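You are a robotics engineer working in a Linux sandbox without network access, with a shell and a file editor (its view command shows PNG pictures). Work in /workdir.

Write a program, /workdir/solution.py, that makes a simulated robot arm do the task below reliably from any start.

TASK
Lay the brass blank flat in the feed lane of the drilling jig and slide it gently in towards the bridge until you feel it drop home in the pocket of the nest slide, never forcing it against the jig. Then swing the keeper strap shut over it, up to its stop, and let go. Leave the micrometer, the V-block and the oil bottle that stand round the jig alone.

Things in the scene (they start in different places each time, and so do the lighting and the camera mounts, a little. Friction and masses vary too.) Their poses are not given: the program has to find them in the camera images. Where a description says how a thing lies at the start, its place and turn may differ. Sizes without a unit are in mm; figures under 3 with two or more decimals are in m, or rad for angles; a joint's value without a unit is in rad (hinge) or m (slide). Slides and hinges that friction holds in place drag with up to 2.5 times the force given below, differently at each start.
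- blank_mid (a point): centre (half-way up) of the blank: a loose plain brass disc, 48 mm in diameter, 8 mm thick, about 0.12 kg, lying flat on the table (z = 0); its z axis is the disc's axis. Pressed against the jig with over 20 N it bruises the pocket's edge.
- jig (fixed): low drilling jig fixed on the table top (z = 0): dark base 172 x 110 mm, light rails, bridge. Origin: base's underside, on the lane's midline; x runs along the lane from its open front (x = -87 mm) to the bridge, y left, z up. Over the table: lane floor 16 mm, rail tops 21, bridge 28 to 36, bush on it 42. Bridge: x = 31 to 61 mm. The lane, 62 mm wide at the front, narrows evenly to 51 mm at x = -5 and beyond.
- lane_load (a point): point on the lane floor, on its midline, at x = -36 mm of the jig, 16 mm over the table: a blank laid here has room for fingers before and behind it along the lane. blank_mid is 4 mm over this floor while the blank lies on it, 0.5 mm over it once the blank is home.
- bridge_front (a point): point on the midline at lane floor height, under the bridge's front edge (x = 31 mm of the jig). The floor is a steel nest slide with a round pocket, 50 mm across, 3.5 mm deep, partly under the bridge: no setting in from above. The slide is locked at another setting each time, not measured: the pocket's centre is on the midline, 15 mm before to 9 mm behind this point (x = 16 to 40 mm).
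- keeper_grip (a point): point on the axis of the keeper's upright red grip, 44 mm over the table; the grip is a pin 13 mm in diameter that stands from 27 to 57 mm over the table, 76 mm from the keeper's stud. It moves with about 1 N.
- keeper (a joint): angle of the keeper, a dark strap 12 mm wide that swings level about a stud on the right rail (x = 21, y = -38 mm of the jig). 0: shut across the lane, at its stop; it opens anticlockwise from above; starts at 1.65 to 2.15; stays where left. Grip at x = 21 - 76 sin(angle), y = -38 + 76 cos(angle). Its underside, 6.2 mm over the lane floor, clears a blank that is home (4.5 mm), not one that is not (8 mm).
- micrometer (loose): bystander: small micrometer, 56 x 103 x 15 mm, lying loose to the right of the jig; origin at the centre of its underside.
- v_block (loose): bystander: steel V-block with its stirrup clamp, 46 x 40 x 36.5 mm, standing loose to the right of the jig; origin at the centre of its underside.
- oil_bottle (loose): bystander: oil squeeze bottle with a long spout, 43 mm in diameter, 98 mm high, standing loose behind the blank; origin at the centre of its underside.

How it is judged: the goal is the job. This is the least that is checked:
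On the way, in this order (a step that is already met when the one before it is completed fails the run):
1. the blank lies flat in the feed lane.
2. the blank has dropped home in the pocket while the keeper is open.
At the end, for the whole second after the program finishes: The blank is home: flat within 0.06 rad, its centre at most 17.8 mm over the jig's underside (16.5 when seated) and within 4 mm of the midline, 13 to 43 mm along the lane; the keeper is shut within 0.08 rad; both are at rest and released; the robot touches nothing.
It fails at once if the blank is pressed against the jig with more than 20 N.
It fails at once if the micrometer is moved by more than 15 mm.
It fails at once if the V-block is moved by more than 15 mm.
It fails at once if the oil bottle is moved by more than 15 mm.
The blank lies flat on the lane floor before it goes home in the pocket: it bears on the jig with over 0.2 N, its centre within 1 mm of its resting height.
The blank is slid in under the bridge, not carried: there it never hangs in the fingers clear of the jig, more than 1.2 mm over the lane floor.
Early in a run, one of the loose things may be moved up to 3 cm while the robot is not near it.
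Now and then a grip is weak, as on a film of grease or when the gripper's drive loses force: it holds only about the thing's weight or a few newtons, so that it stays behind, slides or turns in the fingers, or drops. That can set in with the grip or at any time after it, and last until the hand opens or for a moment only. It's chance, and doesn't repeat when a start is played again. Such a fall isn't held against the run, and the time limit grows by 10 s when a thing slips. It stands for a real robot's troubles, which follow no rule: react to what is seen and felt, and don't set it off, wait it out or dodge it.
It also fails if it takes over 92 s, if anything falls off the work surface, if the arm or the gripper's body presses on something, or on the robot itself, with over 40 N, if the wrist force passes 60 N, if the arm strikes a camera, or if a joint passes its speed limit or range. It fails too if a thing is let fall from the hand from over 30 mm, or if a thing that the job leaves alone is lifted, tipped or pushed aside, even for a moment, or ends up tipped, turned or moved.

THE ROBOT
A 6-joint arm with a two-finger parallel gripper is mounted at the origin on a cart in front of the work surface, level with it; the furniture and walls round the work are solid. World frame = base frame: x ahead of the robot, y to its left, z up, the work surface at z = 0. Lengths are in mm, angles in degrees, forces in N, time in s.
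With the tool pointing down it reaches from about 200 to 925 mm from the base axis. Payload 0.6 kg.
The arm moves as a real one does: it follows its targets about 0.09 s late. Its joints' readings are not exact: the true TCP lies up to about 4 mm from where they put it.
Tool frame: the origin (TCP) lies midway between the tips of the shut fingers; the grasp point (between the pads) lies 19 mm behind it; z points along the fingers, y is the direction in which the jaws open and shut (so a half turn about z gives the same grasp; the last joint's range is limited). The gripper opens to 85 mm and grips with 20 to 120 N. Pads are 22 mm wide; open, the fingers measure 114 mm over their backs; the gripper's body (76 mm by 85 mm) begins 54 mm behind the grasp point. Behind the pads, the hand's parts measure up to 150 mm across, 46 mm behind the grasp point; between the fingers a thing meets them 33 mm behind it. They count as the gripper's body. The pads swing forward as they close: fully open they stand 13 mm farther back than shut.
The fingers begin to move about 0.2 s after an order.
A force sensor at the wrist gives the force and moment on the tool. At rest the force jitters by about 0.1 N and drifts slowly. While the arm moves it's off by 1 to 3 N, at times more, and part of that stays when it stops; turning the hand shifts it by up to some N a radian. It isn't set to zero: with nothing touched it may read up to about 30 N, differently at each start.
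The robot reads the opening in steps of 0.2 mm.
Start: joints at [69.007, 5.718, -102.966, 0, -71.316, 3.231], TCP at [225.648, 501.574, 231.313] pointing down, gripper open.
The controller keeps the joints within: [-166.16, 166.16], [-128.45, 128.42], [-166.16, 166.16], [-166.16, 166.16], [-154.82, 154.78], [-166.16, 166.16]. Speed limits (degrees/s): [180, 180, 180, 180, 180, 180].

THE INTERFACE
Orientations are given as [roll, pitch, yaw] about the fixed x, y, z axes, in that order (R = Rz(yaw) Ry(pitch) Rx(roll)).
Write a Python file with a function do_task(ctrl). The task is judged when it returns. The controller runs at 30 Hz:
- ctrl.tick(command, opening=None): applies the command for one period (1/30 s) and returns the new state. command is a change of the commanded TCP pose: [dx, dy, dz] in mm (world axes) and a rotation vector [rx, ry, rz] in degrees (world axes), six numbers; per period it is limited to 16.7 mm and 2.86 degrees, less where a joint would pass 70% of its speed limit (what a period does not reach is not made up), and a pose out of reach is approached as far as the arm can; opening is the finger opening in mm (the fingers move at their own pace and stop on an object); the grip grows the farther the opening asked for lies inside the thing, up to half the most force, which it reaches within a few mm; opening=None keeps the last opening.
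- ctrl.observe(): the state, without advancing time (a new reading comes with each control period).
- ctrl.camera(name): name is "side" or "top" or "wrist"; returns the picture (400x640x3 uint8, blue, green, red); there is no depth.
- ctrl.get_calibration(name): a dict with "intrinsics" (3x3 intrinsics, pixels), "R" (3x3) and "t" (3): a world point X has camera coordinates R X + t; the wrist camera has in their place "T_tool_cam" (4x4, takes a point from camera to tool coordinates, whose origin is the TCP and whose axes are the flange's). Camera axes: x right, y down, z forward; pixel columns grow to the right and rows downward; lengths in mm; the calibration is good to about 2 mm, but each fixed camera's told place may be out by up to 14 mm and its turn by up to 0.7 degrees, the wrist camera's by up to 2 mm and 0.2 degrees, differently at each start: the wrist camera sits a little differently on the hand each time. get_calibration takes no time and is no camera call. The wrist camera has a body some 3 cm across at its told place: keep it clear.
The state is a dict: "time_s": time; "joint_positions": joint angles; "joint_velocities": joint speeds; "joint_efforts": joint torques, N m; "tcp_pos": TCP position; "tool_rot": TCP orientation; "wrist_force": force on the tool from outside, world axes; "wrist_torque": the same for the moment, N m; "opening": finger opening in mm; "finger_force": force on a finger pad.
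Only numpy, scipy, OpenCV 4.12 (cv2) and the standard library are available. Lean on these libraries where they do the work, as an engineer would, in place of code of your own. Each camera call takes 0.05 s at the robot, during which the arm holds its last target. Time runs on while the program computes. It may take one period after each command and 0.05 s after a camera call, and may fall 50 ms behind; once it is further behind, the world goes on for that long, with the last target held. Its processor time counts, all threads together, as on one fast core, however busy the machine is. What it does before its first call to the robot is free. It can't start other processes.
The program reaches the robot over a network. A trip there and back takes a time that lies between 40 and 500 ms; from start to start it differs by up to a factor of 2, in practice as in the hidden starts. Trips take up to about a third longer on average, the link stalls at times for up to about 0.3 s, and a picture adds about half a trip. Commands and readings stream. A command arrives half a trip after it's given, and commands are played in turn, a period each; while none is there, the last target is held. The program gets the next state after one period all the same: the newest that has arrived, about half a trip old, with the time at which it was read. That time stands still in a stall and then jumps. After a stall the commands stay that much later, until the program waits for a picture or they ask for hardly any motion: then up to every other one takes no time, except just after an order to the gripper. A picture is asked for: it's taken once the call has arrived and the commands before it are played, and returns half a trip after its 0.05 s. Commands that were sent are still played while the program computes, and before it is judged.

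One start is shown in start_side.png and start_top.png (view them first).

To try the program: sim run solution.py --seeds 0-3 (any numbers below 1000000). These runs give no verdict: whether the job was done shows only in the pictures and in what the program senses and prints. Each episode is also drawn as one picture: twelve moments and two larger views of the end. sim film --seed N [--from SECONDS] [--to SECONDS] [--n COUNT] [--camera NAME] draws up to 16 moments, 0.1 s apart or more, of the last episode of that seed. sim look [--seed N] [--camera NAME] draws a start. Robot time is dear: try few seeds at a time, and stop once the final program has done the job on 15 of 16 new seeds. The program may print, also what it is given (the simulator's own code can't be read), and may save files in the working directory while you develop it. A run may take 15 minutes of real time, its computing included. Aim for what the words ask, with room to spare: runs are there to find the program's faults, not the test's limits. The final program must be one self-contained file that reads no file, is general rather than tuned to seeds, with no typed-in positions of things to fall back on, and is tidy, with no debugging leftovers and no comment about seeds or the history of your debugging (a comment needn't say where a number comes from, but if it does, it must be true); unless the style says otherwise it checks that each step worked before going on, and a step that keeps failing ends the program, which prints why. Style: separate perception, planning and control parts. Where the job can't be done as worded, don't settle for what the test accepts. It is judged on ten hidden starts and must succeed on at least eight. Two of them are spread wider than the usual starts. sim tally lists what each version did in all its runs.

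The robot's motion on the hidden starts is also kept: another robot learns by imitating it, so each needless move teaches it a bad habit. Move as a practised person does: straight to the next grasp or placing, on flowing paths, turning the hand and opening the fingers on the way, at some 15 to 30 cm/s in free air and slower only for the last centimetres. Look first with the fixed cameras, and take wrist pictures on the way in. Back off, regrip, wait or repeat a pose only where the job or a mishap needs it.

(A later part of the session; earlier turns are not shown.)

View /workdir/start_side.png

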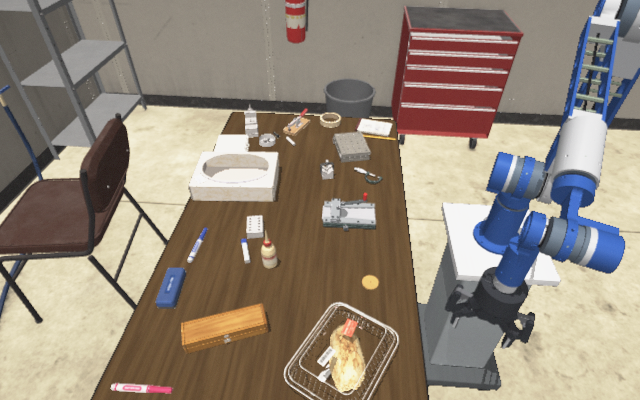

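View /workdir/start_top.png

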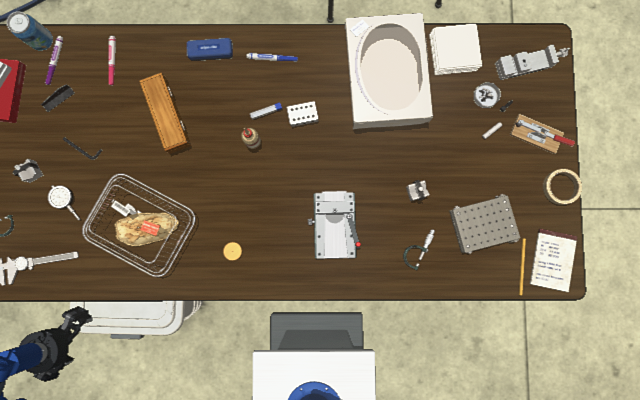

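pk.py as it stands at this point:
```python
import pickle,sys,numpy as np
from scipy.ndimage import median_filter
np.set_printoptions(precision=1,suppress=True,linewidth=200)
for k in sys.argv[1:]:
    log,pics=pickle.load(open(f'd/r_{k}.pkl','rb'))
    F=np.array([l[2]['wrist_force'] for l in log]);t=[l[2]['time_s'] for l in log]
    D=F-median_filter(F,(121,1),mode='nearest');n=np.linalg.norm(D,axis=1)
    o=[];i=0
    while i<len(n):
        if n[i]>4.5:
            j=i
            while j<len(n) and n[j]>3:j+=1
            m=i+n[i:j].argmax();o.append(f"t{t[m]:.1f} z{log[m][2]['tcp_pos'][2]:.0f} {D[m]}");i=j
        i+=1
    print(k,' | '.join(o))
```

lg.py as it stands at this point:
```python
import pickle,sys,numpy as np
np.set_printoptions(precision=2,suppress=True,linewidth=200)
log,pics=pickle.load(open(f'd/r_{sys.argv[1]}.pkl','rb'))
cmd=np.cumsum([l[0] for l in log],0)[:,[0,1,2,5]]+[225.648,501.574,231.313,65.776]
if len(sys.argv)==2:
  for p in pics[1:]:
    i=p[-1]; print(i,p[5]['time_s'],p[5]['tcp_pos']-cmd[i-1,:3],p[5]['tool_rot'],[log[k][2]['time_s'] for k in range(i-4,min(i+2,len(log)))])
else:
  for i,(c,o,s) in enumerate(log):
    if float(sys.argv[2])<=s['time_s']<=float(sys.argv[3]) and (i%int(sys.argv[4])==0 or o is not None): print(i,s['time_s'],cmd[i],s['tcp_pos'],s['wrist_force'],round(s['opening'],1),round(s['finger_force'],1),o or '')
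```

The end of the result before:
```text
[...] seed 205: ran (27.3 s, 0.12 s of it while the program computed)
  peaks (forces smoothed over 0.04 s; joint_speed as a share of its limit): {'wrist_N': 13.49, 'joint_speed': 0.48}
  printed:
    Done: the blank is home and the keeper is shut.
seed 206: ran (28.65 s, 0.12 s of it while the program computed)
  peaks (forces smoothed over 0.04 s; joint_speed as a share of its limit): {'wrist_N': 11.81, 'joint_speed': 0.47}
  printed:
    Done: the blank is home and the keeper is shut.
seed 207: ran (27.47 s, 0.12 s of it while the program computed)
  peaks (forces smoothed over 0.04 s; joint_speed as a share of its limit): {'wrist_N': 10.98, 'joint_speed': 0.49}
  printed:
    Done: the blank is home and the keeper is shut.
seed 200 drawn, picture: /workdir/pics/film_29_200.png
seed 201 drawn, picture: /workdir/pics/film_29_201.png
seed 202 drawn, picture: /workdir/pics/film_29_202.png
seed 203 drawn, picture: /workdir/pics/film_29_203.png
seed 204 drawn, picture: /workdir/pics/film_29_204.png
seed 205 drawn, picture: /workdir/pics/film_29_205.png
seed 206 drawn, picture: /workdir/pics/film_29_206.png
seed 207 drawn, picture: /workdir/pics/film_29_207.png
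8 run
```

```bash
cd /workdir; cat > ends.py <<'E'
import cv2,numpy as np,sys
T=[]
for f in sys.argv[1:]:
    im=cv2.imread(f)[675:]; T.append(np.hstack([im[20:340,40:560],im[60:380,700:1100]]))
cv2.imwrite('m.png',np.vstack([np.hstack(T[i:i+2]) for i in range(0,len(T),2)]))
E
python3 ends.py pics/film_29_20?.png; sim film --seed 203 --from 19 --to 28.7 --n 16 --camera wrist
```

View /workdir/m.png

```text
picture: /workdir/pics/part_1_203.png
```

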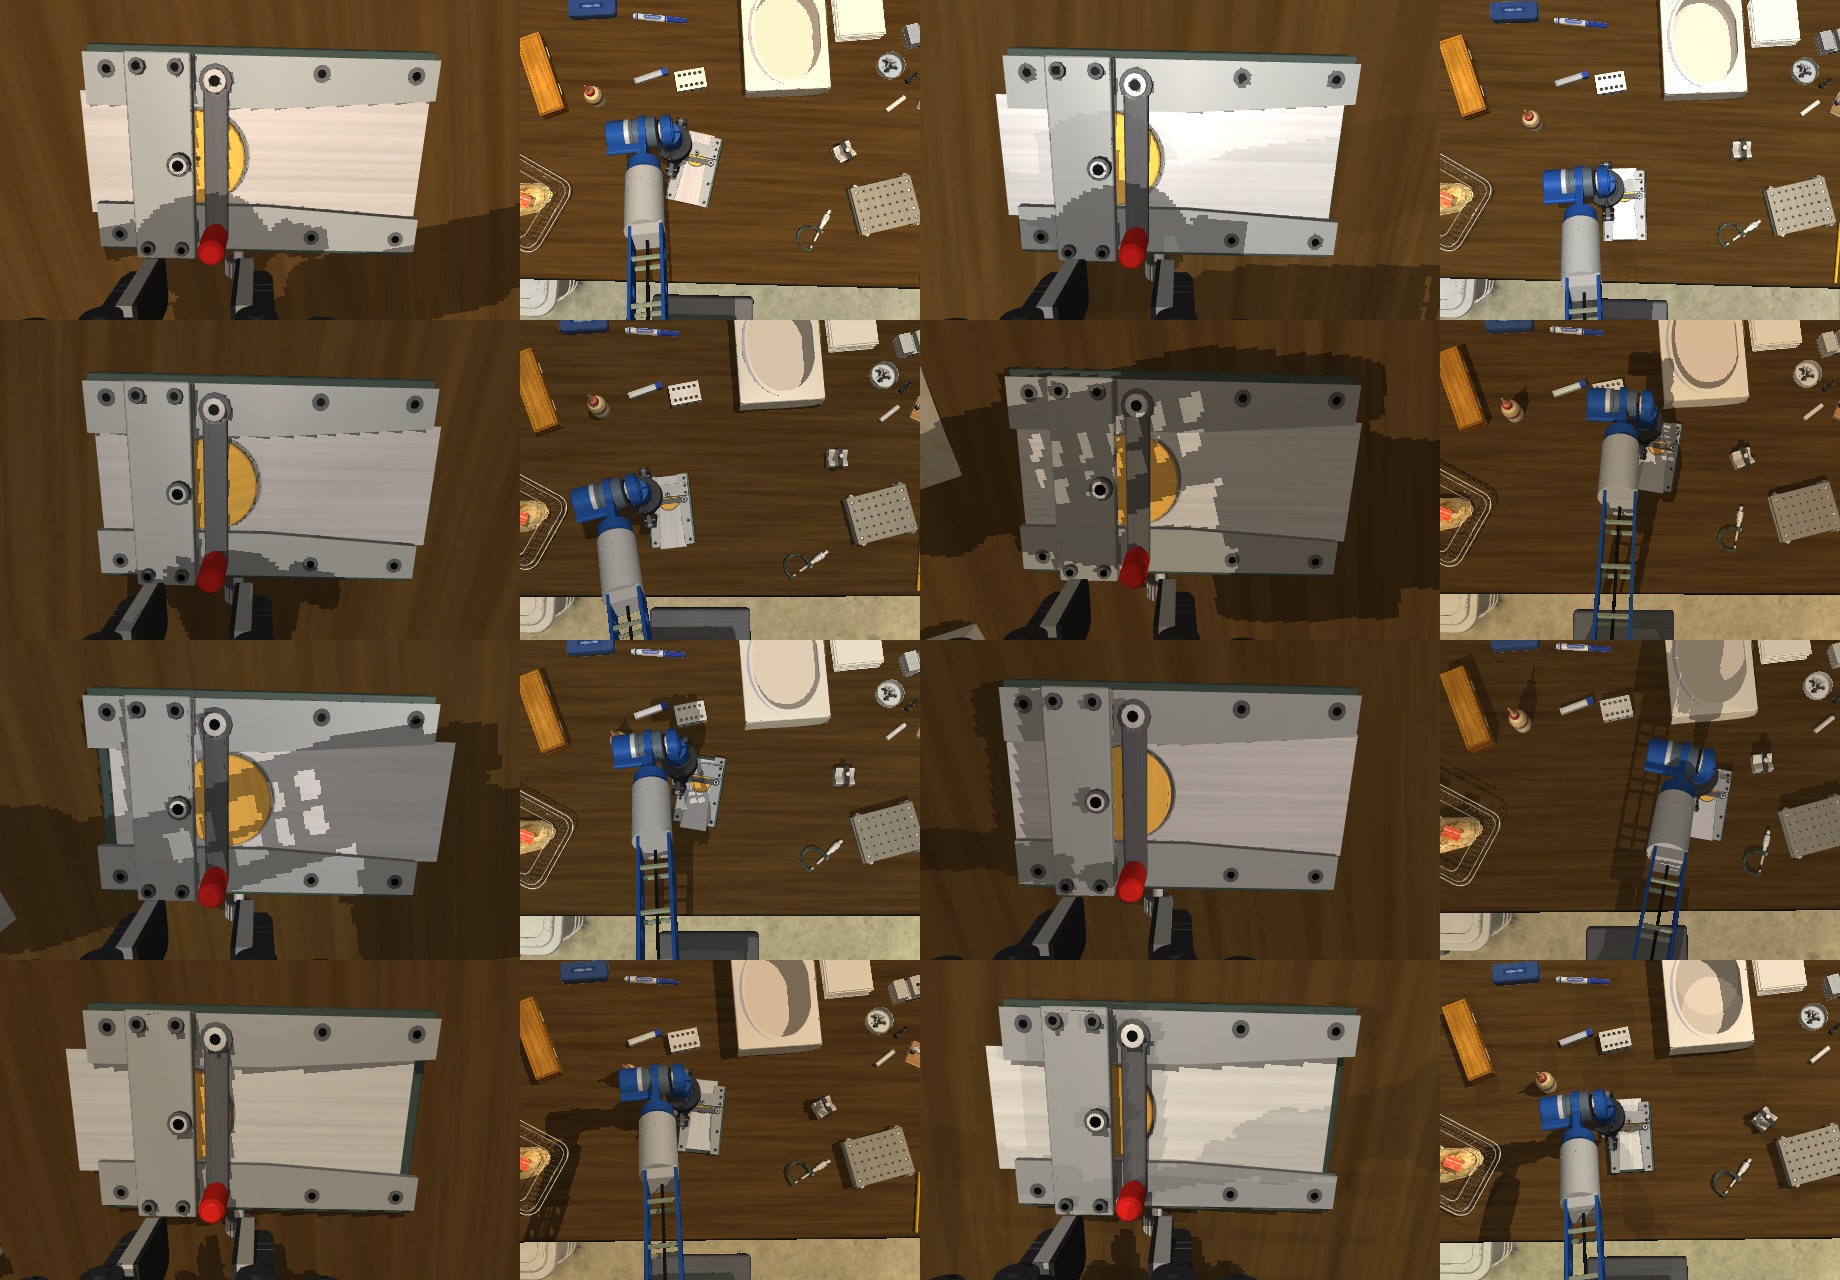

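```bash
cd /workdir; mk(){ cat solution.py rec.txt inj.txt | sed "s/if WHEN:/if $1:/" > inj.py; sim run inj.py --seeds $2 ; }
mk "l[1]<150" 11
cat > inj2.txt <<'E'

find_pocket = lambda v, j: None
_feel = Arm.feel
_n = [0]
def feel2(self, direction, travel, lead, force=2.0):
    if direction[2] == 0:
        _n[0] += 1
        if _n[0] == 1: return _feel(self, direction, 3.0, lead, force)
    return _feel(self, direction, travel, lead, force)
Arm.feel = feel2
_fk = find_keeper
_m = [0]
def find_keeper(v, j, *a):
    r = _fk(v, j, *a)
    if not a and r is not None and r < 2 and not _m[0]:
        _m[0] = 1; return 4.0
    return r
E
cat solution.py inj2.txt rec.txt > inj.py; sim run inj.py --seeds 2
```

```text
seed 11: ran (32.15 s, 0.16 s of it while the program computed)
  peaks (forces smoothed over 0.04 s; joint_speed as a share of its limit): {'wrist_N': 14.54, 'joint_speed': 0.5}
  printed:
    key 82dd
    Trying again: the blank slipped from the fingers.
    Done: the blank is home and the keeper is shut.
    spot_jig=J[449.1 -82.3   0. ],-16.5 123.0 survey=[358. 252.   0.] fit_blank=[374.2 252.9  -0.7] feel=[374.2 252.9  -3.6] (t5.1 crept 4.1) pick=-0.6 table 2.2 floor None
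      fit_jig=None fit_blank=[410.4  31.8  -1.2] feel=[410.4  31.9  -3.7] (t12.0 crept 4.3) pick=-0.7 table 2.0 floor None
      fit_jig=J[466.1 -82.7   1.5],-17.0 find_pocket=19.9 fit_blank=[414.2 -70.9  68.4] feel=[432.  -73.1  17.8] (t18.1 crept 7.7) lay=[432.2 -72.3  17.5] table 2.0 floor 18.5
      fit_jig=J[466.3 -83.3   1.9],-17.1 find_pocket=19.8 fit_blank=[432.3 -71.7  17.9] feel=[456.9 -80.7  20.1] (t23.6 crept 4.3) slide=20.8 True fit_jig=J[466.3 -82.3   0.9],-17.0 keeper=121.4 fit_blank=[486.1 -88.1  13.4] inspect=20.7 
      feel=[498.3 -53.1  47. ] (t29.1 crept 4.2) fit_jig=J[466.3 -79.1   0.9],-17.0 keeper=-0.1
seed 11 drawn, picture: /workdir/pics/film_30_11.png
1 run
seed 2: ran (41.76 s, 0.16 s of it while the program computed)
  peaks (forces smoothed over 0.04 s; joint_speed as a share of its limit): {'wrist_N': 12.57, 'joint_speed': 0.5}
  printed:
    key d1ae
    The blank is not home yet: pushing again.
    The keeper is not shut yet: swinging it again.
    Done: the blank is home and the keeper is shut.
    spot_jig=J[ 462.3 -134.6    0. ],-14.6 117.2 survey=[458. 226.   0.] fit_blank=[459.6 232.1   1.5] feel=[459.6 232.3  -3.2] (t5.0 crept 3.5) pick=-0.8 table 2.6 floor None
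      fit_jig=J[ 450.9 -138.8    1.6],-14.8 find_pocket=None fit_blank=[ 426.5 -125.8   69.4] feel=[ 417.  -129.3   17.6] (t12.3 crept 8.3) lay=[ 416.9 -129.8   17.6] table 2.6 floor 18.4
      fit_jig=J[ 451.4 -140.1    2.1],-15.0 find_pocket=None fit_blank=[ 417.  -129.5   18.1] feel=None (t17.6 crept 4.4) slide=17.2 False fit_jig=J[ 451.8 -139.1    1.6],-14.9 keeper=115.6 fit_blank=[ 469.2 -142.4   14.1] inspect=17.6 
      feel=[ 432.2 -135.    18.2] (t23.1 crept 5.1) feel=[ 452.3 -140.5   19.8] (t29.1 crept 18.4) slide=31.5 True fit_jig=J[ 451.6 -138.9    1.6],-14.9 keeper=115.7 fit_blank=[ 482.  -146.7   14.1] inspect=31.5 
      feel=[ 482.  -109.    46.8] (t34.8 crept 4.1) fit_jig=J[ 451.3 -135.9    1.1],-14.9 keeper=4.0 feel=[ 482.1 -108.8   46.6] (t38.7 crept 4.1) fit_jig=J[ 451.4 -135.9    1.3],-14.9 keeper=0.0
seed 2 drawn, picture: /workdir/pics/film_31_2.png
1 run
```

```bash
cd /workdir; sim run solution.py --seeds 208-215 > out.txt; grep -v drawn out.txt; python3 ends.py $(grep drawn out.txt | awk '{print $NF}'); sim tally; grep -n "print\|open(\|seed" solution.py
```

View /workdir/m.png

```text
seed 208: ran (26.73 s, 0.11 s of it while the program computed)
  peaks (forces smoothed over 0.04 s; joint_speed as a share of its limit): {'wrist_N': 13.94, 'joint_speed': 0.49}
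  printed:
    Done: the blank is home and the keeper is shut.
seed 209: ran (26.22 s, 0.12 s of it while the program computed)
  peaks (forces smoothed over 0.04 s; joint_speed as a share of its limit): {'wrist_N': 10.29, 'joint_speed': 0.48}
  printed:
    Done: the blank is home and the keeper is shut.
seed 210: ran (32.62 s, 0.12 s of it while the program computed)
  peaks (forces smoothed over 0.04 s; joint_speed as a share of its limit): {'wrist_N': 12.35, 'joint_speed': 0.49}
  printed:
    Trying again: the blank slipped from the fingers.
    Done: the blank is home and the keeper is shut.
seed 211: ran (25.78 s, 0.12 s of it while the program computed)
  peaks (forces smoothed over 0.04 s; joint_speed as a share of its limit): {'wrist_N': 14.27, 'joint_speed': 0.49}
  printed:
    Done: the blank is home and the keeper is shut.
seed 212: ran (26.07 s, 0.1 s of it while the program computed)
  peaks (forces smoothed over 0.04 s; joint_speed as a share of its limit): {'wrist_N': 12.79, 'joint_speed': 0.47}
  printed:
    Done: the blank is home and the keeper is shut.
seed 213: ran (39.71 s, 0.11 s of it while the program computed)
  peaks (forces smoothed over 0.04 s; joint_speed as a share of its limit): {'wrist_N': 21.05, 'joint_speed': 0.48}
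  printed:
    The blank is not home yet: pushing again.
    Done: the blank is home and the keeper is shut.
seed 214: ran (27.57 s, 0.12 s of it while the program computed)
  peaks (forces smoothed over 0.04 s; joint_speed as a share of its limit): {'wrist_N': 14.33, 'joint_speed': 0.48}
  printed:
    Done: the blank is home and the keeper is shut.
seed 215: ran (24.78 s, 0.11 s of it while the program computed)
  peaks (forces smoothed over 0.04 s; joint_speed as a share of its limit): {'wrist_N': 12.55, 'joint_speed': 0.49}
  printed:
    Done: the blank is home and the keeper is shut.
8 run
versions 1-4: 7 runs
version 5, dev.py: 4 runs, on seeds 1,4-6; peak wrist force 14 N, highest fall 0 mm, largest shift of a thing to be left alone 0 mm
version 6, inj.py: 1 runs, on seeds 7; peak wrist force 14 N, highest fall 0 mm, largest shift of a thing to be left alone 0 mm
version 7, inj.py: 1 runs, on seeds 8; peak wrist force 14 N, highest fall 95 mm, largest shift of a thing to be left alone 0 mm
version 8, inj.py: 1 runs, on seeds 9; peak wrist force 15 N, highest fall 59 mm, largest shift of a thing to be left alone 0 mm
version 9, inj.py: 1 runs, on seeds 10; peak wrist force 40 N, highest fall 14 mm, largest shift of a thing to be left alone 0 mm
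version 10, dev.py: 3 runs, on seeds 106,109,118; peak wrist force 14 N, highest fall 0 mm, largest shift of a thing to be left alone 0 mm
version 11, inj.py: 1 runs, on seeds 8; peak wrist force 12 N, highest fall 59 mm, largest shift of a thing to be left alone 0 mm
version 12, inj.py: 1 runs, on seeds 113; peak wrist force 13 N, highest fall 26 mm, largest shift of a thing to be left alone 0 mm
version 13, inj.py: 1 runs, on seeds 10; peak wrist force 14 N, highest fall 14 mm, largest shift of a thing to be left alone 0 mm
version 14, solution.py as it stands: 16 runs, on seeds 200-215; peak wrist force 21 N, highest fall 0 mm, largest shift of a thing to be left alone 0 mm
version 15, inj.py: 1 runs, on seeds 11; peak wrist force 14 N, highest fall 39 mm, largest shift of a thing to be left alone 0 mm
version 16, inj.py: 1 runs, on seeds 2; peak wrist force 13 N, highest fall 0 mm, largest shift of a thing to be left alone 0 mm
878:                print("The blank is not home yet: pushing again.")
922:            print("The keeper is not shut yet: swinging it again.")
946:                print(f"Trying again: {mishap}.")
959:        print(f"Stopped: {reason}.")
961:        print("Done: the blank is home and the keeper is shut.")
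```

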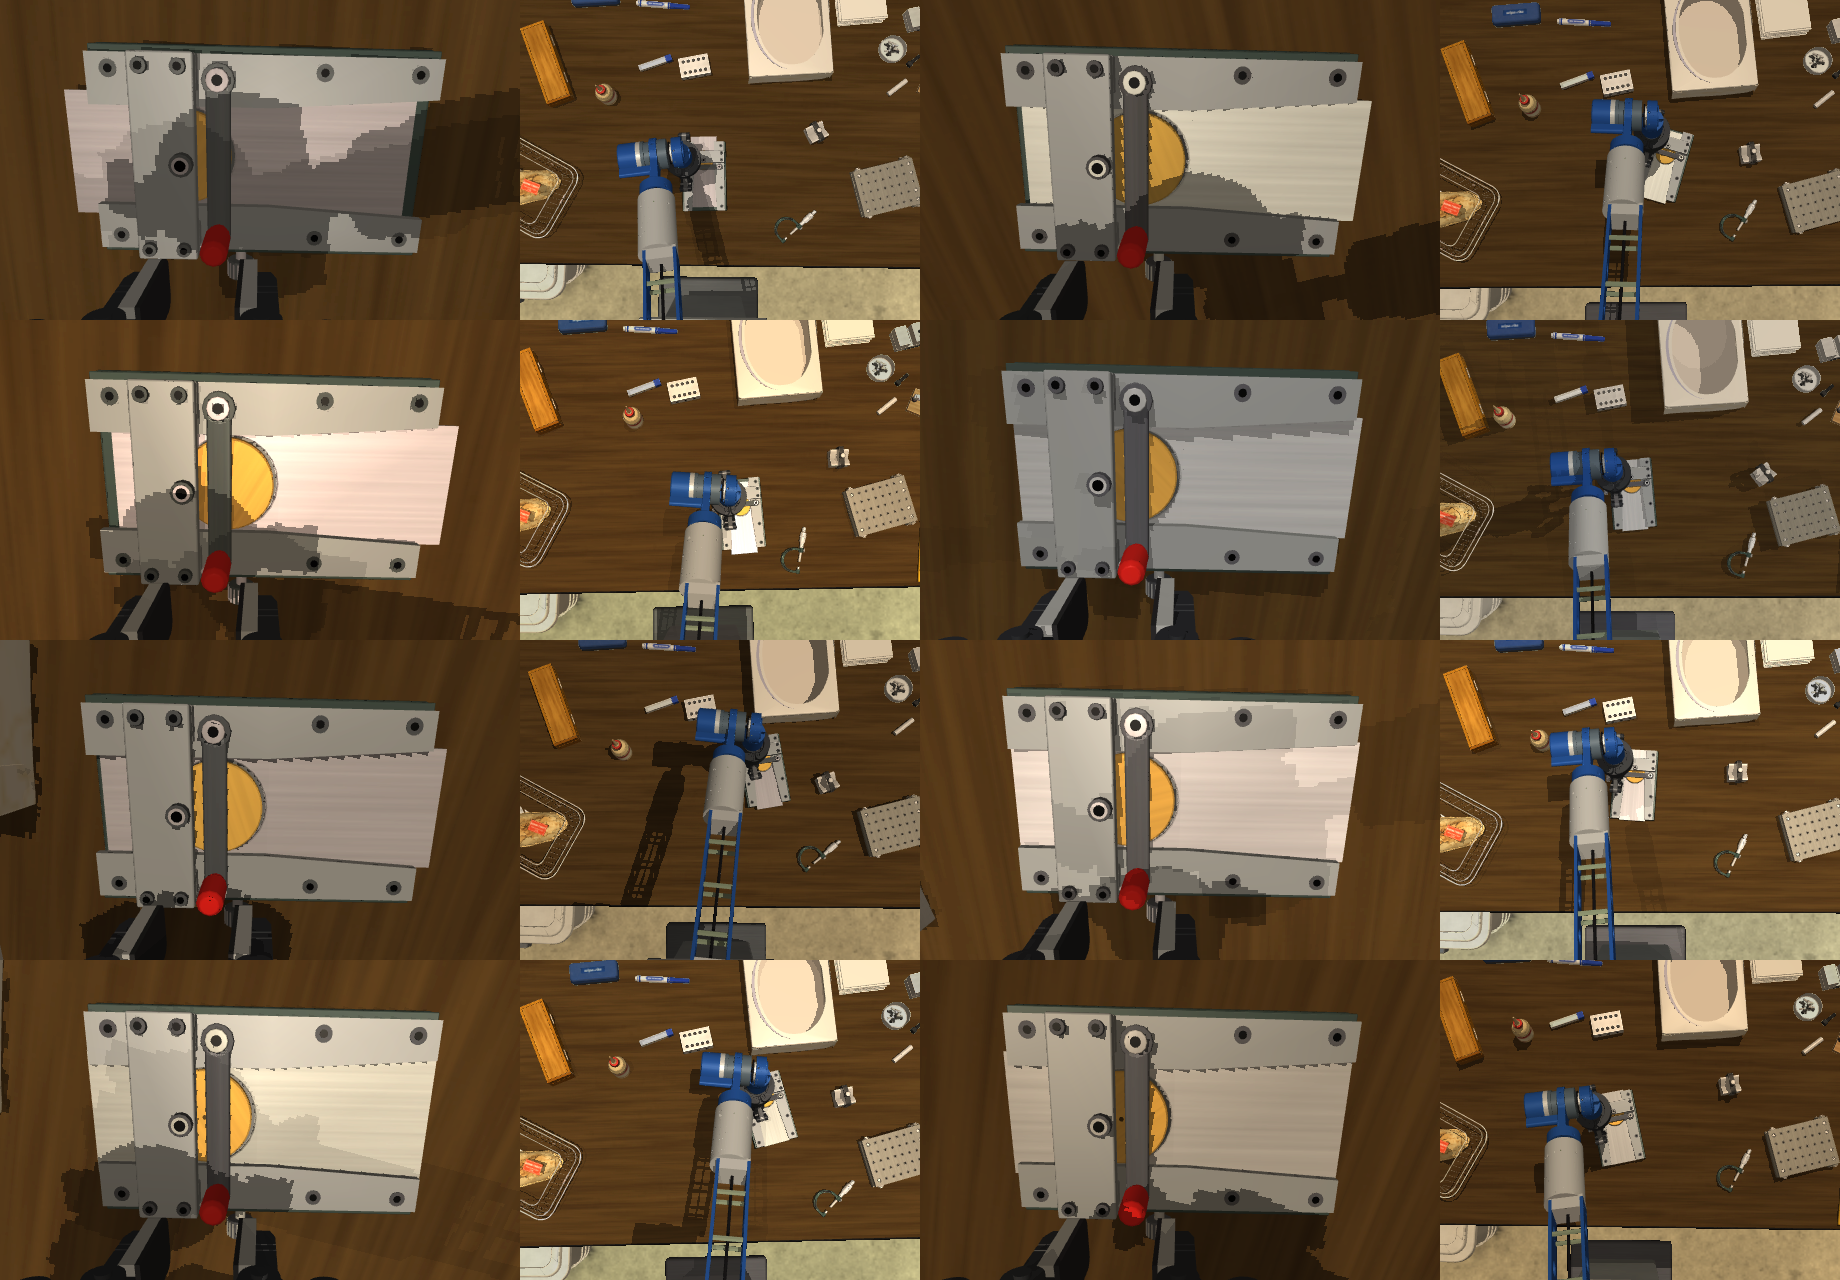

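```bash
cd /workdir; cat solution.py rec.txt > dev.py; sim run dev.py --seeds 213 | tee out.txt; k=$(grep key\  out.txt | head -1| awk '{print $2}'); python3 pk.py $k; python3 lg.py $k 12.5 22 3; sim film --seed 213 --from 13 --to 22 --n 12 --camera wrist
```

```text
seed 213: ran (27.42 s, 0.11 s of it while the program computed)
  peaks (forces smoothed over 0.04 s; joint_speed as a share of its limit): {'wrist_N': 13.97, 'joint_speed': 0.48}
  printed:
    key 5b07
    Done: the blank is home and the keeper is shut.
    spot_jig=J[585.4  -0.3   0. ],-3.6 119.8 survey=[552. 162.   0.] fit_blank=[560.8 155.    1.6] feel=[560.8 155.   -2.7] (t5.6 crept 3.8) pick=-0.7 table 3.0 floor None
      fit_jig=J[594.1  -7.    2.6],-4.5 find_pocket=25.5 fit_blank=[548.8   1.8  70.2] feel=[559.2  -3.7  18.2] (t12.2 crept 8.6) lay=[559.1  -4.2  18.6] table 3.0 floor 18.9
      fit_jig=J[595.4  -8.    3.2],-4.5 find_pocket=25.4 fit_blank=[559.2  -3.9  19.2] feel=[591.6  -7.9  20.5] (t18.4 crept 4.7) slide=26.7 True fit_jig=J[596.3  -7.3   3.2],-4.5 keeper=118.7 fit_blank=[622.8  -9.2  15.7] inspect=26.6 
      feel=[619.9  28.4  47.4] (t24.3 crept 4.1) fit_jig=J[594.5  -6.1   2.4],-4.4 keeper=-0.1
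seed 213 drawn, picture: /workdir/pics/film_40_213.png
1 run
5b07 t6.0 z-3 [-5.  -1.7 13.1] | t6.5 z2 [-2.3 -0.2  4.5] | t12.5 z18 [-2.2  0.   9.9] | t18.7 z20 [-6.1 -0.3  3.8] | t24.7 z47 [-6.7  1.4  4.2]
333 12.5917 [559.11  -3.69  17.9   85.55] [559.49  -3.75  18.13] [3.69 0.15 4.48] 44.8 62.3 
336 12.6833 [559.11  -3.69  17.9   85.55] [559.5   -3.75  18.15] [4.66 0.06 2.3 ] 44.8 62.1 
339 12.7917 [559.11  -3.69  17.9   85.55] [559.32  -3.75  17.91] [ 6.09  0.03 -5.9 ] 47.4 8.4 
342 12.8917 [559.11  -3.69  18.18  85.55] [559.23  -3.74  17.8 ] [ 6.18  0.17 -4.48] 56.9 0.0 
345 12.9917 [559.11  -3.69  21.43  85.55] [559.23  -3.76  17.81] [ 5.96  0.13 -4.38] 56.9 0.0 
348 13.0583 [558.49  -3.68  28.14  85.55] [559.22  -3.75  17.8 ] [ 5.94  0.06 -4.54] 56.9 0.0 
349 13.0917 [557.56  -3.67  30.15  85.55] [559.22  -3.77  17.8 ] [ 5.95 -0.05 -4.41] 56.9 0.0 
351 13.1167 [554.12  -3.59  32.77  85.55] [559.22  -3.75  17.79] [ 5.78 -0.09 -4.5 ] 56.9 0.0 
354 13.2167 [546.81  -3.23  33.68  85.55] [559.17  -3.75  17.8 ] [ 5.92 -0.14 -4.58] 56.9 0.0 
357 13.35 [539.74  -2.7   33.5   85.55] [558.37  -3.8   18.54] [ 5.74  0.07 -4.6 ] 56.9 0.0 
360 13.45 [532.76  -2.16  33.26  85.55] [557.5   -3.83  23.42] [ 6.13 -0.11 -4.37] 56.9 0.0 
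363 13.575 [526.16  -1.65  32.78  85.55] [556.18  -3.76  32.29] [ 6.59  0.18 -4.3 ] 56.9 0.0 
366 13.6833 [522.33  -1.35  30.39  85.55] [548.49  -3.44  34.48] [ 5.42  0.61 -4.33] 48.7 0.0 
369 13.7667 [521.69  -1.3   25.86  85.55] [541.61  -3.01  33.88] [ 5.75  0.66 -4.29] 36.3 0.0 
372 13.85 [521.69  -1.3   21.99  85.55] [535.47  -2.51  33.35] [ 5.54 -0.03 -4.73] 23.8 0.0 
375 13.975 [521.69  -1.3   20.74  85.55] [527.18  -1.78  32.86] [ 5.93 -0.8  -4.46] 5.0 0.0 
378 13.975 [521.69  -1.3   20.69  85.55] [527.18  -1.78  32.86] [ 5.93 -0.8  -4.46] 5.0 0.0 
381 14.1917 [521.69  -1.3   20.69  85.55] [522.05  -1.22  27.01] [ 5.62 -0.2  -4.81] 0.0 0.0 
384 14.7583 [521.71  -1.3   20.69  85.55] [521.73  -1.25  20.61] [ 5.99 -0.07 -4.36] 0.0 0.0 
387 14.8583 [522.41  -1.43  20.69  85.55] [521.72  -1.25  20.61] [ 5.86 -0.19 -4.34] 0.0 0.0 
390 14.95 [524.66  -1.84  20.69  85.53] [521.69  -1.24  20.59] [ 5.84 -0.17 -4.37] 0.0 0.0 
393 15.0333 [527.61  -2.37  20.69  85.51] [521.62  -1.25  20.55] [ 5.93 -0.04 -4.43] 0.0 0.0 
396 15.15 [531.34  -2.91  20.69  85.5 ] [521.63  -1.24  20.56] [ 5.9  -0.12 -4.36] 0.0 0.0 
399 15.25 [536.92  -3.42  20.69  85.49] [522.24  -1.23  20.54] [ 5.4  -0.11 -4.48] 0.0 0.0 
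402 15.3167 [543.36  -3.93  20.69  85.49] [523.8   -1.41  20.63] [ 5.65  0.4  -4.58] 0.0 0.0 
405 15.3917 [549.84  -4.45  20.69  85.49] [525.82  -1.71  20.74] [ 5.99 -0.53 -4.36] 0.0 0.0 
408 15.55 [556.32  -4.96  20.69  85.49] [531.01  -2.67  20.67] [ 5.59 -0.36 -4.28] -0.0 0.1 
411 15.65 [562.8   -5.47  20.69  85.49] [536.6   -3.31  20.71] [ 5.58  0.34 -4.12] -0.0 0.2 
414 15.75 [569.28  -5.98  20.69  85.49] [541.91  -3.78  20.7 ] [ 5.98  0.42 -3.62] -0.0 0.2 
417 15.85 [575.64  -6.48  20.69  85.49] [546.68  -4.25  20.6 ] [ 4.87 -0.65 -4.17] -0.0 0.2 
420 15.925 [580.61  -6.87  20.69  85.49] [551.76  -4.62  20.66] [ 5.69 -1.11 -4.53] -0.0 0.1 
423 16.0167 [583.62  -7.11  20.69  85.49] [557.83  -5.11  20.66] [ 5.67 -0.15 -3.32] -0.0 0.2 
426 16.0833 [586.09  -7.31  20.69  85.49] [562.17  -5.45  20.67] [ 5.43  0.15 -3.04] -0.0 0.2 
429 16.2083 [587.89  -7.45  20.69  85.49] [570.26  -6.09  20.69] [ 5.23  0.18 -3.94] -0.0 0.2 
432 16.35 [588.41  -7.49  20.69  85.49] [578.72  -6.72  20.66] [ 5.74 -0.3  -4.12] -0.0 0.1 
435 16.4417 [588.42  -7.49  20.69  85.49] [582.31  -7.01  20.62] [ 6.04  0.28 -4.32] -0.0 0.1 
438 16.5333 [588.42  -7.49  20.69  85.49] [584.56  -7.19  20.61] [ 5.71  0.21 -4.  ] -0.0 0.3 
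441 16.625 [588.42  -7.49  20.69  85.49] [586.62  -7.34  20.71] [ 5.18 -0.25 -4.24] -0.0 0.4 
444 16.7333 [588.71  -7.51  20.69  85.49] [588.48  -7.47  20.92] [ 6.07 -0.45 -3.3 ] -0.0 0.6 
447 16.85 [589.13  -7.55  20.69  85.49] [588.54  -7.49  20.77] [ 5.94 -0.16 -4.37] 0.0 0.0 
450 16.95 [589.56  -7.58  20.69  85.49] [588.54  -7.49  20.77] [ 5.88 -0.11 -4.48] 0.0 0.0 
453 17.0167 [589.99  -7.61  20.69  85.49] [588.53  -7.49  20.76] [ 5.87 -0.08 -4.48] 0.0 0.0 
456 17.1333 [590.02  -7.62  20.69  85.49] [588.49  -7.49  20.62] [ 5.96 -0.13 -4.2 ] 0.0 0.1 
459 17.25 [590.18  -7.63  20.69  85.49] [588.98  -7.46  20.58] [ 5.73 -0.19 -4.49] 0.0 0.0 
462 17.35 [590.61  -7.66  20.69  85.49] [589.51  -7.53  20.6 ] [ 5.83 -0.03 -4.52] 0.0 0.0 
465 17.4583 [591.04  -7.7   20.69  85.49] [589.84  -7.6   20.61] [ 5.46 -0.03 -4.25] -0.0 0.1 
468 17.5583 [591.38  -7.72  20.69  85.49] [589.9   -7.6   20.63] [ 5.48 -0.05 -4.43] -0.0 0.1 
471 17.6417 [591.52  -7.73  20.69  85.49] [590.08  -7.63  20.63] [ 5.49  0.04 -4.63] -0.0 0.1 
474 17.725 [591.73  -7.75  20.69  85.49] [590.3   -7.65  20.63] [ 5.38  0.07 -4.6 ] -0.0 0.1 
477 17.8417 [592.07  -7.78  20.69  85.49] [590.75  -7.68  20.66] [ 5.41 -0.14 -4.42] -0.0 0.1 
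480 17.9417 [592.5   -7.81  20.69  85.49] [591.22  -7.71  20.66] [ 5.48 -0.13 -4.65] -0.0 0.1 
483 18.0333 [592.76  -7.83  20.69  85.49] [591.29  -7.74  20.62] [ 4.99 -0.11 -4.14] -0.0 0.4 
486 18.1083 [592.81  -7.84  20.69  85.49] [591.33  -7.76  20.6 ] [ 4.8  -0.15 -4.15] -0.0 0.5 
489 18.2 [592.89  -7.84  20.69  85.49] [591.43  -7.79  20.58] [ 3.8  -0.15 -3.61] -0.0 1.0 
492 18.3417 [593.07  -7.86  20.69  85.49] [591.59  -7.87  20.53] [ 2.27 -0.19 -2.41] -0.0 1.8 
495 18.4333 [593.03  -7.85  20.75  85.49] [591.69  -7.92  20.49] [ 1.06 -0.39 -1.37] -0.0 2.4 
498 18.5583 [592.16  -7.82  21.53  85.46] [591.72  -7.92  20.45] [ 0.32 -0.37 -1.02] -0.0 2.7 
501 18.6417 [589.75  -8.61  25.67  84.61] [591.74  -7.92  20.45] [ 0.15 -0.32 -0.82] -0.0 2.8 
504 18.75 [586.45 -12.05  36.69  81.38] [591.75  -7.93  20.44] [-0.17 -0.28 -0.62] -0.0 3.0 
505 18.7833 [585.35 -13.86  41.8   79.73] [591.76  -7.93  20.45] [-0.05 -0.28 -0.52] -0.0 3.0 34.0
507 18.8333 [583.17 -18.18  52.62  75.81] [591.76  -7.93  20.44] [-0.07 -0.26 -0.63] -0.0 3.0 
510 18.9583 [579.7  -25.67  64.94  69.05] [591.49  -7.99  21.19] [ 5.   -0.62 -5.42] -0.0 0.6 
513 19.0583 [575.84 -34.03  69.47  61.5 ] [590.24  -9.09  26.82] [ 5.38  0.53 -6.56] 0.0 0.0 
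516 19.1583 [571.77 -42.85  69.89  53.54] [587.1  -12.65  38.71] [ 5.56  0.   -6.31] 0.0 0.0 
519 19.2583 [567.68 -51.71  69.89  45.54] [584.57 -18.17  52.97] [ 6.84  1.91 -3.87] 0.0 0.0 
522 19.35 [563.6  -60.54  69.89  37.56] [582.14 -24.96  65.  ] [ 7.17  0.99 -3.98] 12.1 0.0 
525 19.3833 [559.99 -68.37  69.89  30.49] [581.21 -27.68  67.89] [ 6.49  1.93 -3.57] 17.1 0.0 
528 19.4667 [557.89 -72.9   69.89  26.4 ] [578.12 -34.82  71.16] [ 6.49  3.02 -3.99] 29.6 0.0 
531 19.6417 [557.36 -74.06  69.89  25.36] [569.91 -50.45  70.72] [ 7.77  4.04 -3.37] 34.0 0.0 
534 19.7333 [557.35 -74.09  69.89  25.32] [566.07 -58.61  70.53] [ 7.36  3.17 -4.83] 34.0 0.0 
537 19.7833 [557.35 -74.09  69.89  25.32] [564.09 -62.91  70.52] [ 6.9   2.88 -3.56] 34.0 0.0 
540 20.5083 [557.29 -74.11  69.86  25.32] [557.51 -74.29  69.92] [ 8.52  3.44 -4.62] 34.0 0.0 34.0
543 20.575 [555.14 -74.87  68.63  25.14] [557.47 -74.28  69.93] [ 8.48  3.46 -4.48] 34.0 0.0 
546 20.7083 [549.03 -77.02  64.06  24.64] [557.4  -74.27  69.93] [ 8.55  3.51 -4.62] 34.0 0.0 15.5
549 20.8167 [544.68 -78.55  57.63  24.28] [557.37 -74.27  69.92] [ 8.49  3.47 -4.5 ] 34.0 0.0 
552 20.8917 [544.03 -78.64  52.27  24.13] [557.32 -74.27  69.9 ] [ 8.53  3.42 -4.68] 34.0 0.0 
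555 20.9917 [543.14 -76.31  48.76  22.25] [556.15 -74.28  69.24] [ 9.06  3.65 -4.02] 34.0 0.0 
558 21.05 [540.81 -69.09  47.48  16.51] [553.95 -74.89  67.7 ] [ 8.99  3.64 -4.66] 34.0 0.0 
561 21.2167 [538.6  -58.98  47.39   8.67] [544.47 -77.91  58.16] [ 8.47  2.72 -4.75] 33.5 0.0 
564 21.3 [537.74 -48.46  47.39   0.67] [543.62 -78.37  53.79] [ 7.45  3.48 -4.9 ] 21.9 0.0 
567 21.3917 [538.35 -37.92  47.39  -7.33] [543.47 -77.67  50.01] [ 8.53  2.88 -4.99] 15.6 0.0 
570 21.5083 [540.43 -27.57  47.39 -15.33] [541.66 -71.68  47.6 ] [ 8.87  0.89 -3.28] 15.6 0.9 
573 21.6083 [543.92 -17.61  47.39 -23.33] [539.05 -62.15  47.14] [ 9.37  0.87 -3.03] 15.6 1.0 
576 21.7083 [548.76  -8.23  47.39 -31.33] [537.55 -51.56  47.13] [ 8.29  1.41 -4.25] 15.6 1.0 
579 21.75 [554.87   0.38  47.39 -39.33] [537.37 -47.12  47.09] [ 8.4   2.58 -2.76] 15.6 1.0 
582 21.9083 [562.11   8.06  47.39 -47.33] [538.9  -30.99  47.05] [ 9.4   1.02 -4.25] 15.6 1.0 
picture: /workdir/pics/part_2_213.png
```

```bash
cd /workdir; ls pics/*_213.png; cp $(ls pics/film_*_213.png | head -1) m.png
```

View /workdir/m.png

```text
pics/film_39_213.png
pics/film_40_213.png
pics/part_2_213.png
```

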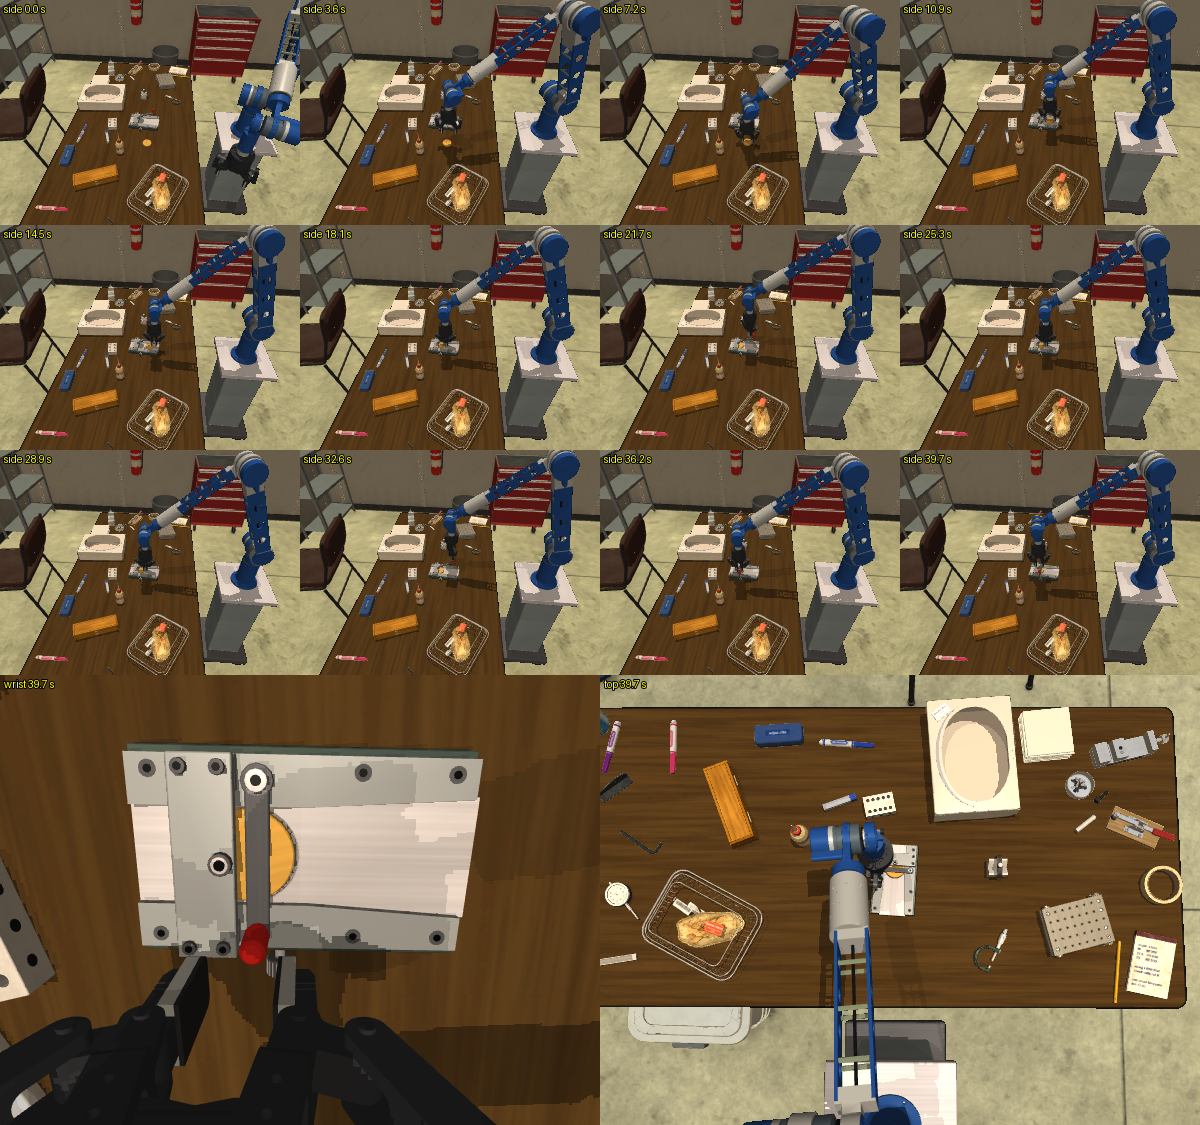

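```bash
cd /workdir; for e in -1.7 -0.7 0.9; do cat > inj3.txt <<E

_lay = Job.lay
def lay2(self,*a):
    r=_lay(self,*a); self.floor += $e; return r
Job.lay = lay2
E
cat solution.py inj3.txt rec.txt > inj.py; echo "== $e"; sim run inj.py --seeds 213 | grep -v drawn; python3 pk.py 5b07; done
```

```text
== -1.7
seed 213: ran (27.13 s, 0.1 s of it while the program computed)
  peaks (forces smoothed over 0.04 s; joint_speed as a share of its limit): {'wrist_N': 18.32, 'joint_speed': 0.48}
  printed:
    key 5b07
    Done: the blank is home and the keeper is shut.
    spot_jig=J[585.4  -0.3   0. ],-3.6 119.8 survey=[552. 162.   0.] fit_blank=[560.8 155.    1.5] feel=[560.9 154.9  -2.7] (t5.6 crept 3.8) pick=-0.6 table 3.0 floor None
      fit_jig=J[594.2  -7.    2.6],-4.4 find_pocket=25.5 fit_blank=[548.9   1.9  70.2] feel=[559.2  -3.9  18.3] (t12.2 crept 8.6) lay=[559.1  -4.3  18.6] table 3.0 floor 17.2
      fit_jig=J[595.4  -8.    3.3],-4.5 find_pocket=25.4 fit_blank=[559.1  -4.1  19.3] feel=[583.9  -7.1  18.9] (t18.2 crept 0.0) slide=19.0 True fit_jig=J[596.5  -7.4   3.3],-4.5 keeper=118.7 fit_blank=[622.1  -9.9  15.8] inspect=25.7 
      feel=[619.9  28.3  45.7] (t24.0 crept 4.1) fit_jig=J[594.4  -6.1   2.2],-4.4 keeper=-0.1
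1 run
5b07 t5.9 z-3 [-4.7 -1.5 12.5] | t12.5 z18 [-2.3  0.2  9.9] | t24.5 z46 [-6.9  0.1  4.2]
== -0.7
seed 213: ran (27.39 s, 0.09 s of it while the program computed)
  peaks (forces smoothed over 0.04 s; joint_speed as a share of its limit): {'wrist_N': 13.53, 'joint_speed': 0.48}
  printed:
    key 5b07
    Done: the blank is home and the keeper is shut.
    spot_jig=J[585.4  -0.3   0. ],-3.6 119.8 survey=[552. 162.   0.] fit_blank=[560.8 155.1   1.6] feel=[560.9 155.   -2.7] (t5.6 crept 3.8) pick=-0.6 table 3.0 floor None
      fit_jig=J[594.2  -7.    2.5],-4.4 find_pocket=25.5 fit_blank=[548.9   1.8  70.1] feel=[559.2  -3.8  18.3] (t12.2 crept 8.6) lay=[559.1  -4.3  18.5] table 3.0 floor 18.2
      fit_jig=J[595.4  -8.    3.2],-4.5 find_pocket=25.4 fit_blank=[559.1  -4.   19.2] feel=[591.5  -7.7  19.9] (t18.4 crept 4.6) slide=26.6 True fit_jig=J[596.3  -7.2   3.3],-4.4 keeper=118.8 fit_blank=[622.6  -9.9  15.8] inspect=26.4 
      feel=[619.9  28.3  46.7] (t24.2 crept 4.1) fit_jig=J[594.5  -6.1   2.3],-4.4 keeper=-0.1
1 run
5b07 t5.9 z-3 [-4.7 -1.5 12.4] | t12.5 z18 [-2.3  0.2  9.8] | t16.5 z20 [-0.7  0.4  4.8] | t18.8 z20 [-6.   0.2  5. ] | t24.7 z47 [-6.8  0.9  4.8]
== 0.9
seed 213: ran (27.42 s, 0.1 s of it while the program computed)
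  peaks (forces smoothed over 0.04 s; joint_speed as a share of its limit): {'wrist_N': 13.54, 'joint_speed': 0.48}
  printed:
    key 5b07
    Done: the blank is home and the keeper is shut.
    spot_jig=J[585.4  -0.3   0. ],-3.6 119.8 survey=[552. 162.   0.] fit_blank=[560.8 155.    1.5] feel=[560.9 154.9  -2.7] (t5.6 crept 3.8) pick=-0.6 table 3.0 floor None
      fit_jig=J[594.2  -7.    2.6],-4.4 find_pocket=25.5 fit_blank=[548.9   1.9  70.2] feel=[559.2  -3.9  18.3] (t12.2 crept 8.6) lay=[559.1  -4.3  18.6] table 3.0 floor 19.8
      fit_jig=J[595.4  -8.    3.2],-4.5 find_pocket=25.4 fit_blank=[559.1  -4.1  19.2] feel=[591.7  -7.8  21.4] (t18.4 crept 4.8) slide=26.8 True fit_jig=J[596.3  -7.3   3.3],-4.4 keeper=118.7 fit_blank=[622.8  -9.6  15.8] inspect=26.6 
      feel=[619.9  28.4  48.3] (t24.3 crept 4.1) fit_jig=J[594.5  -6.1   2.4],-4.4 keeper=-0.1
1 run
5b07 t5.9 z-3 [-4.7 -1.5 12.5] | t12.5 z18 [-2.3  0.2  9.9] | t18.8 z21 [-5.9  0.1  4.3] | t24.7 z48 [-6.7  1.6  4.1]
```

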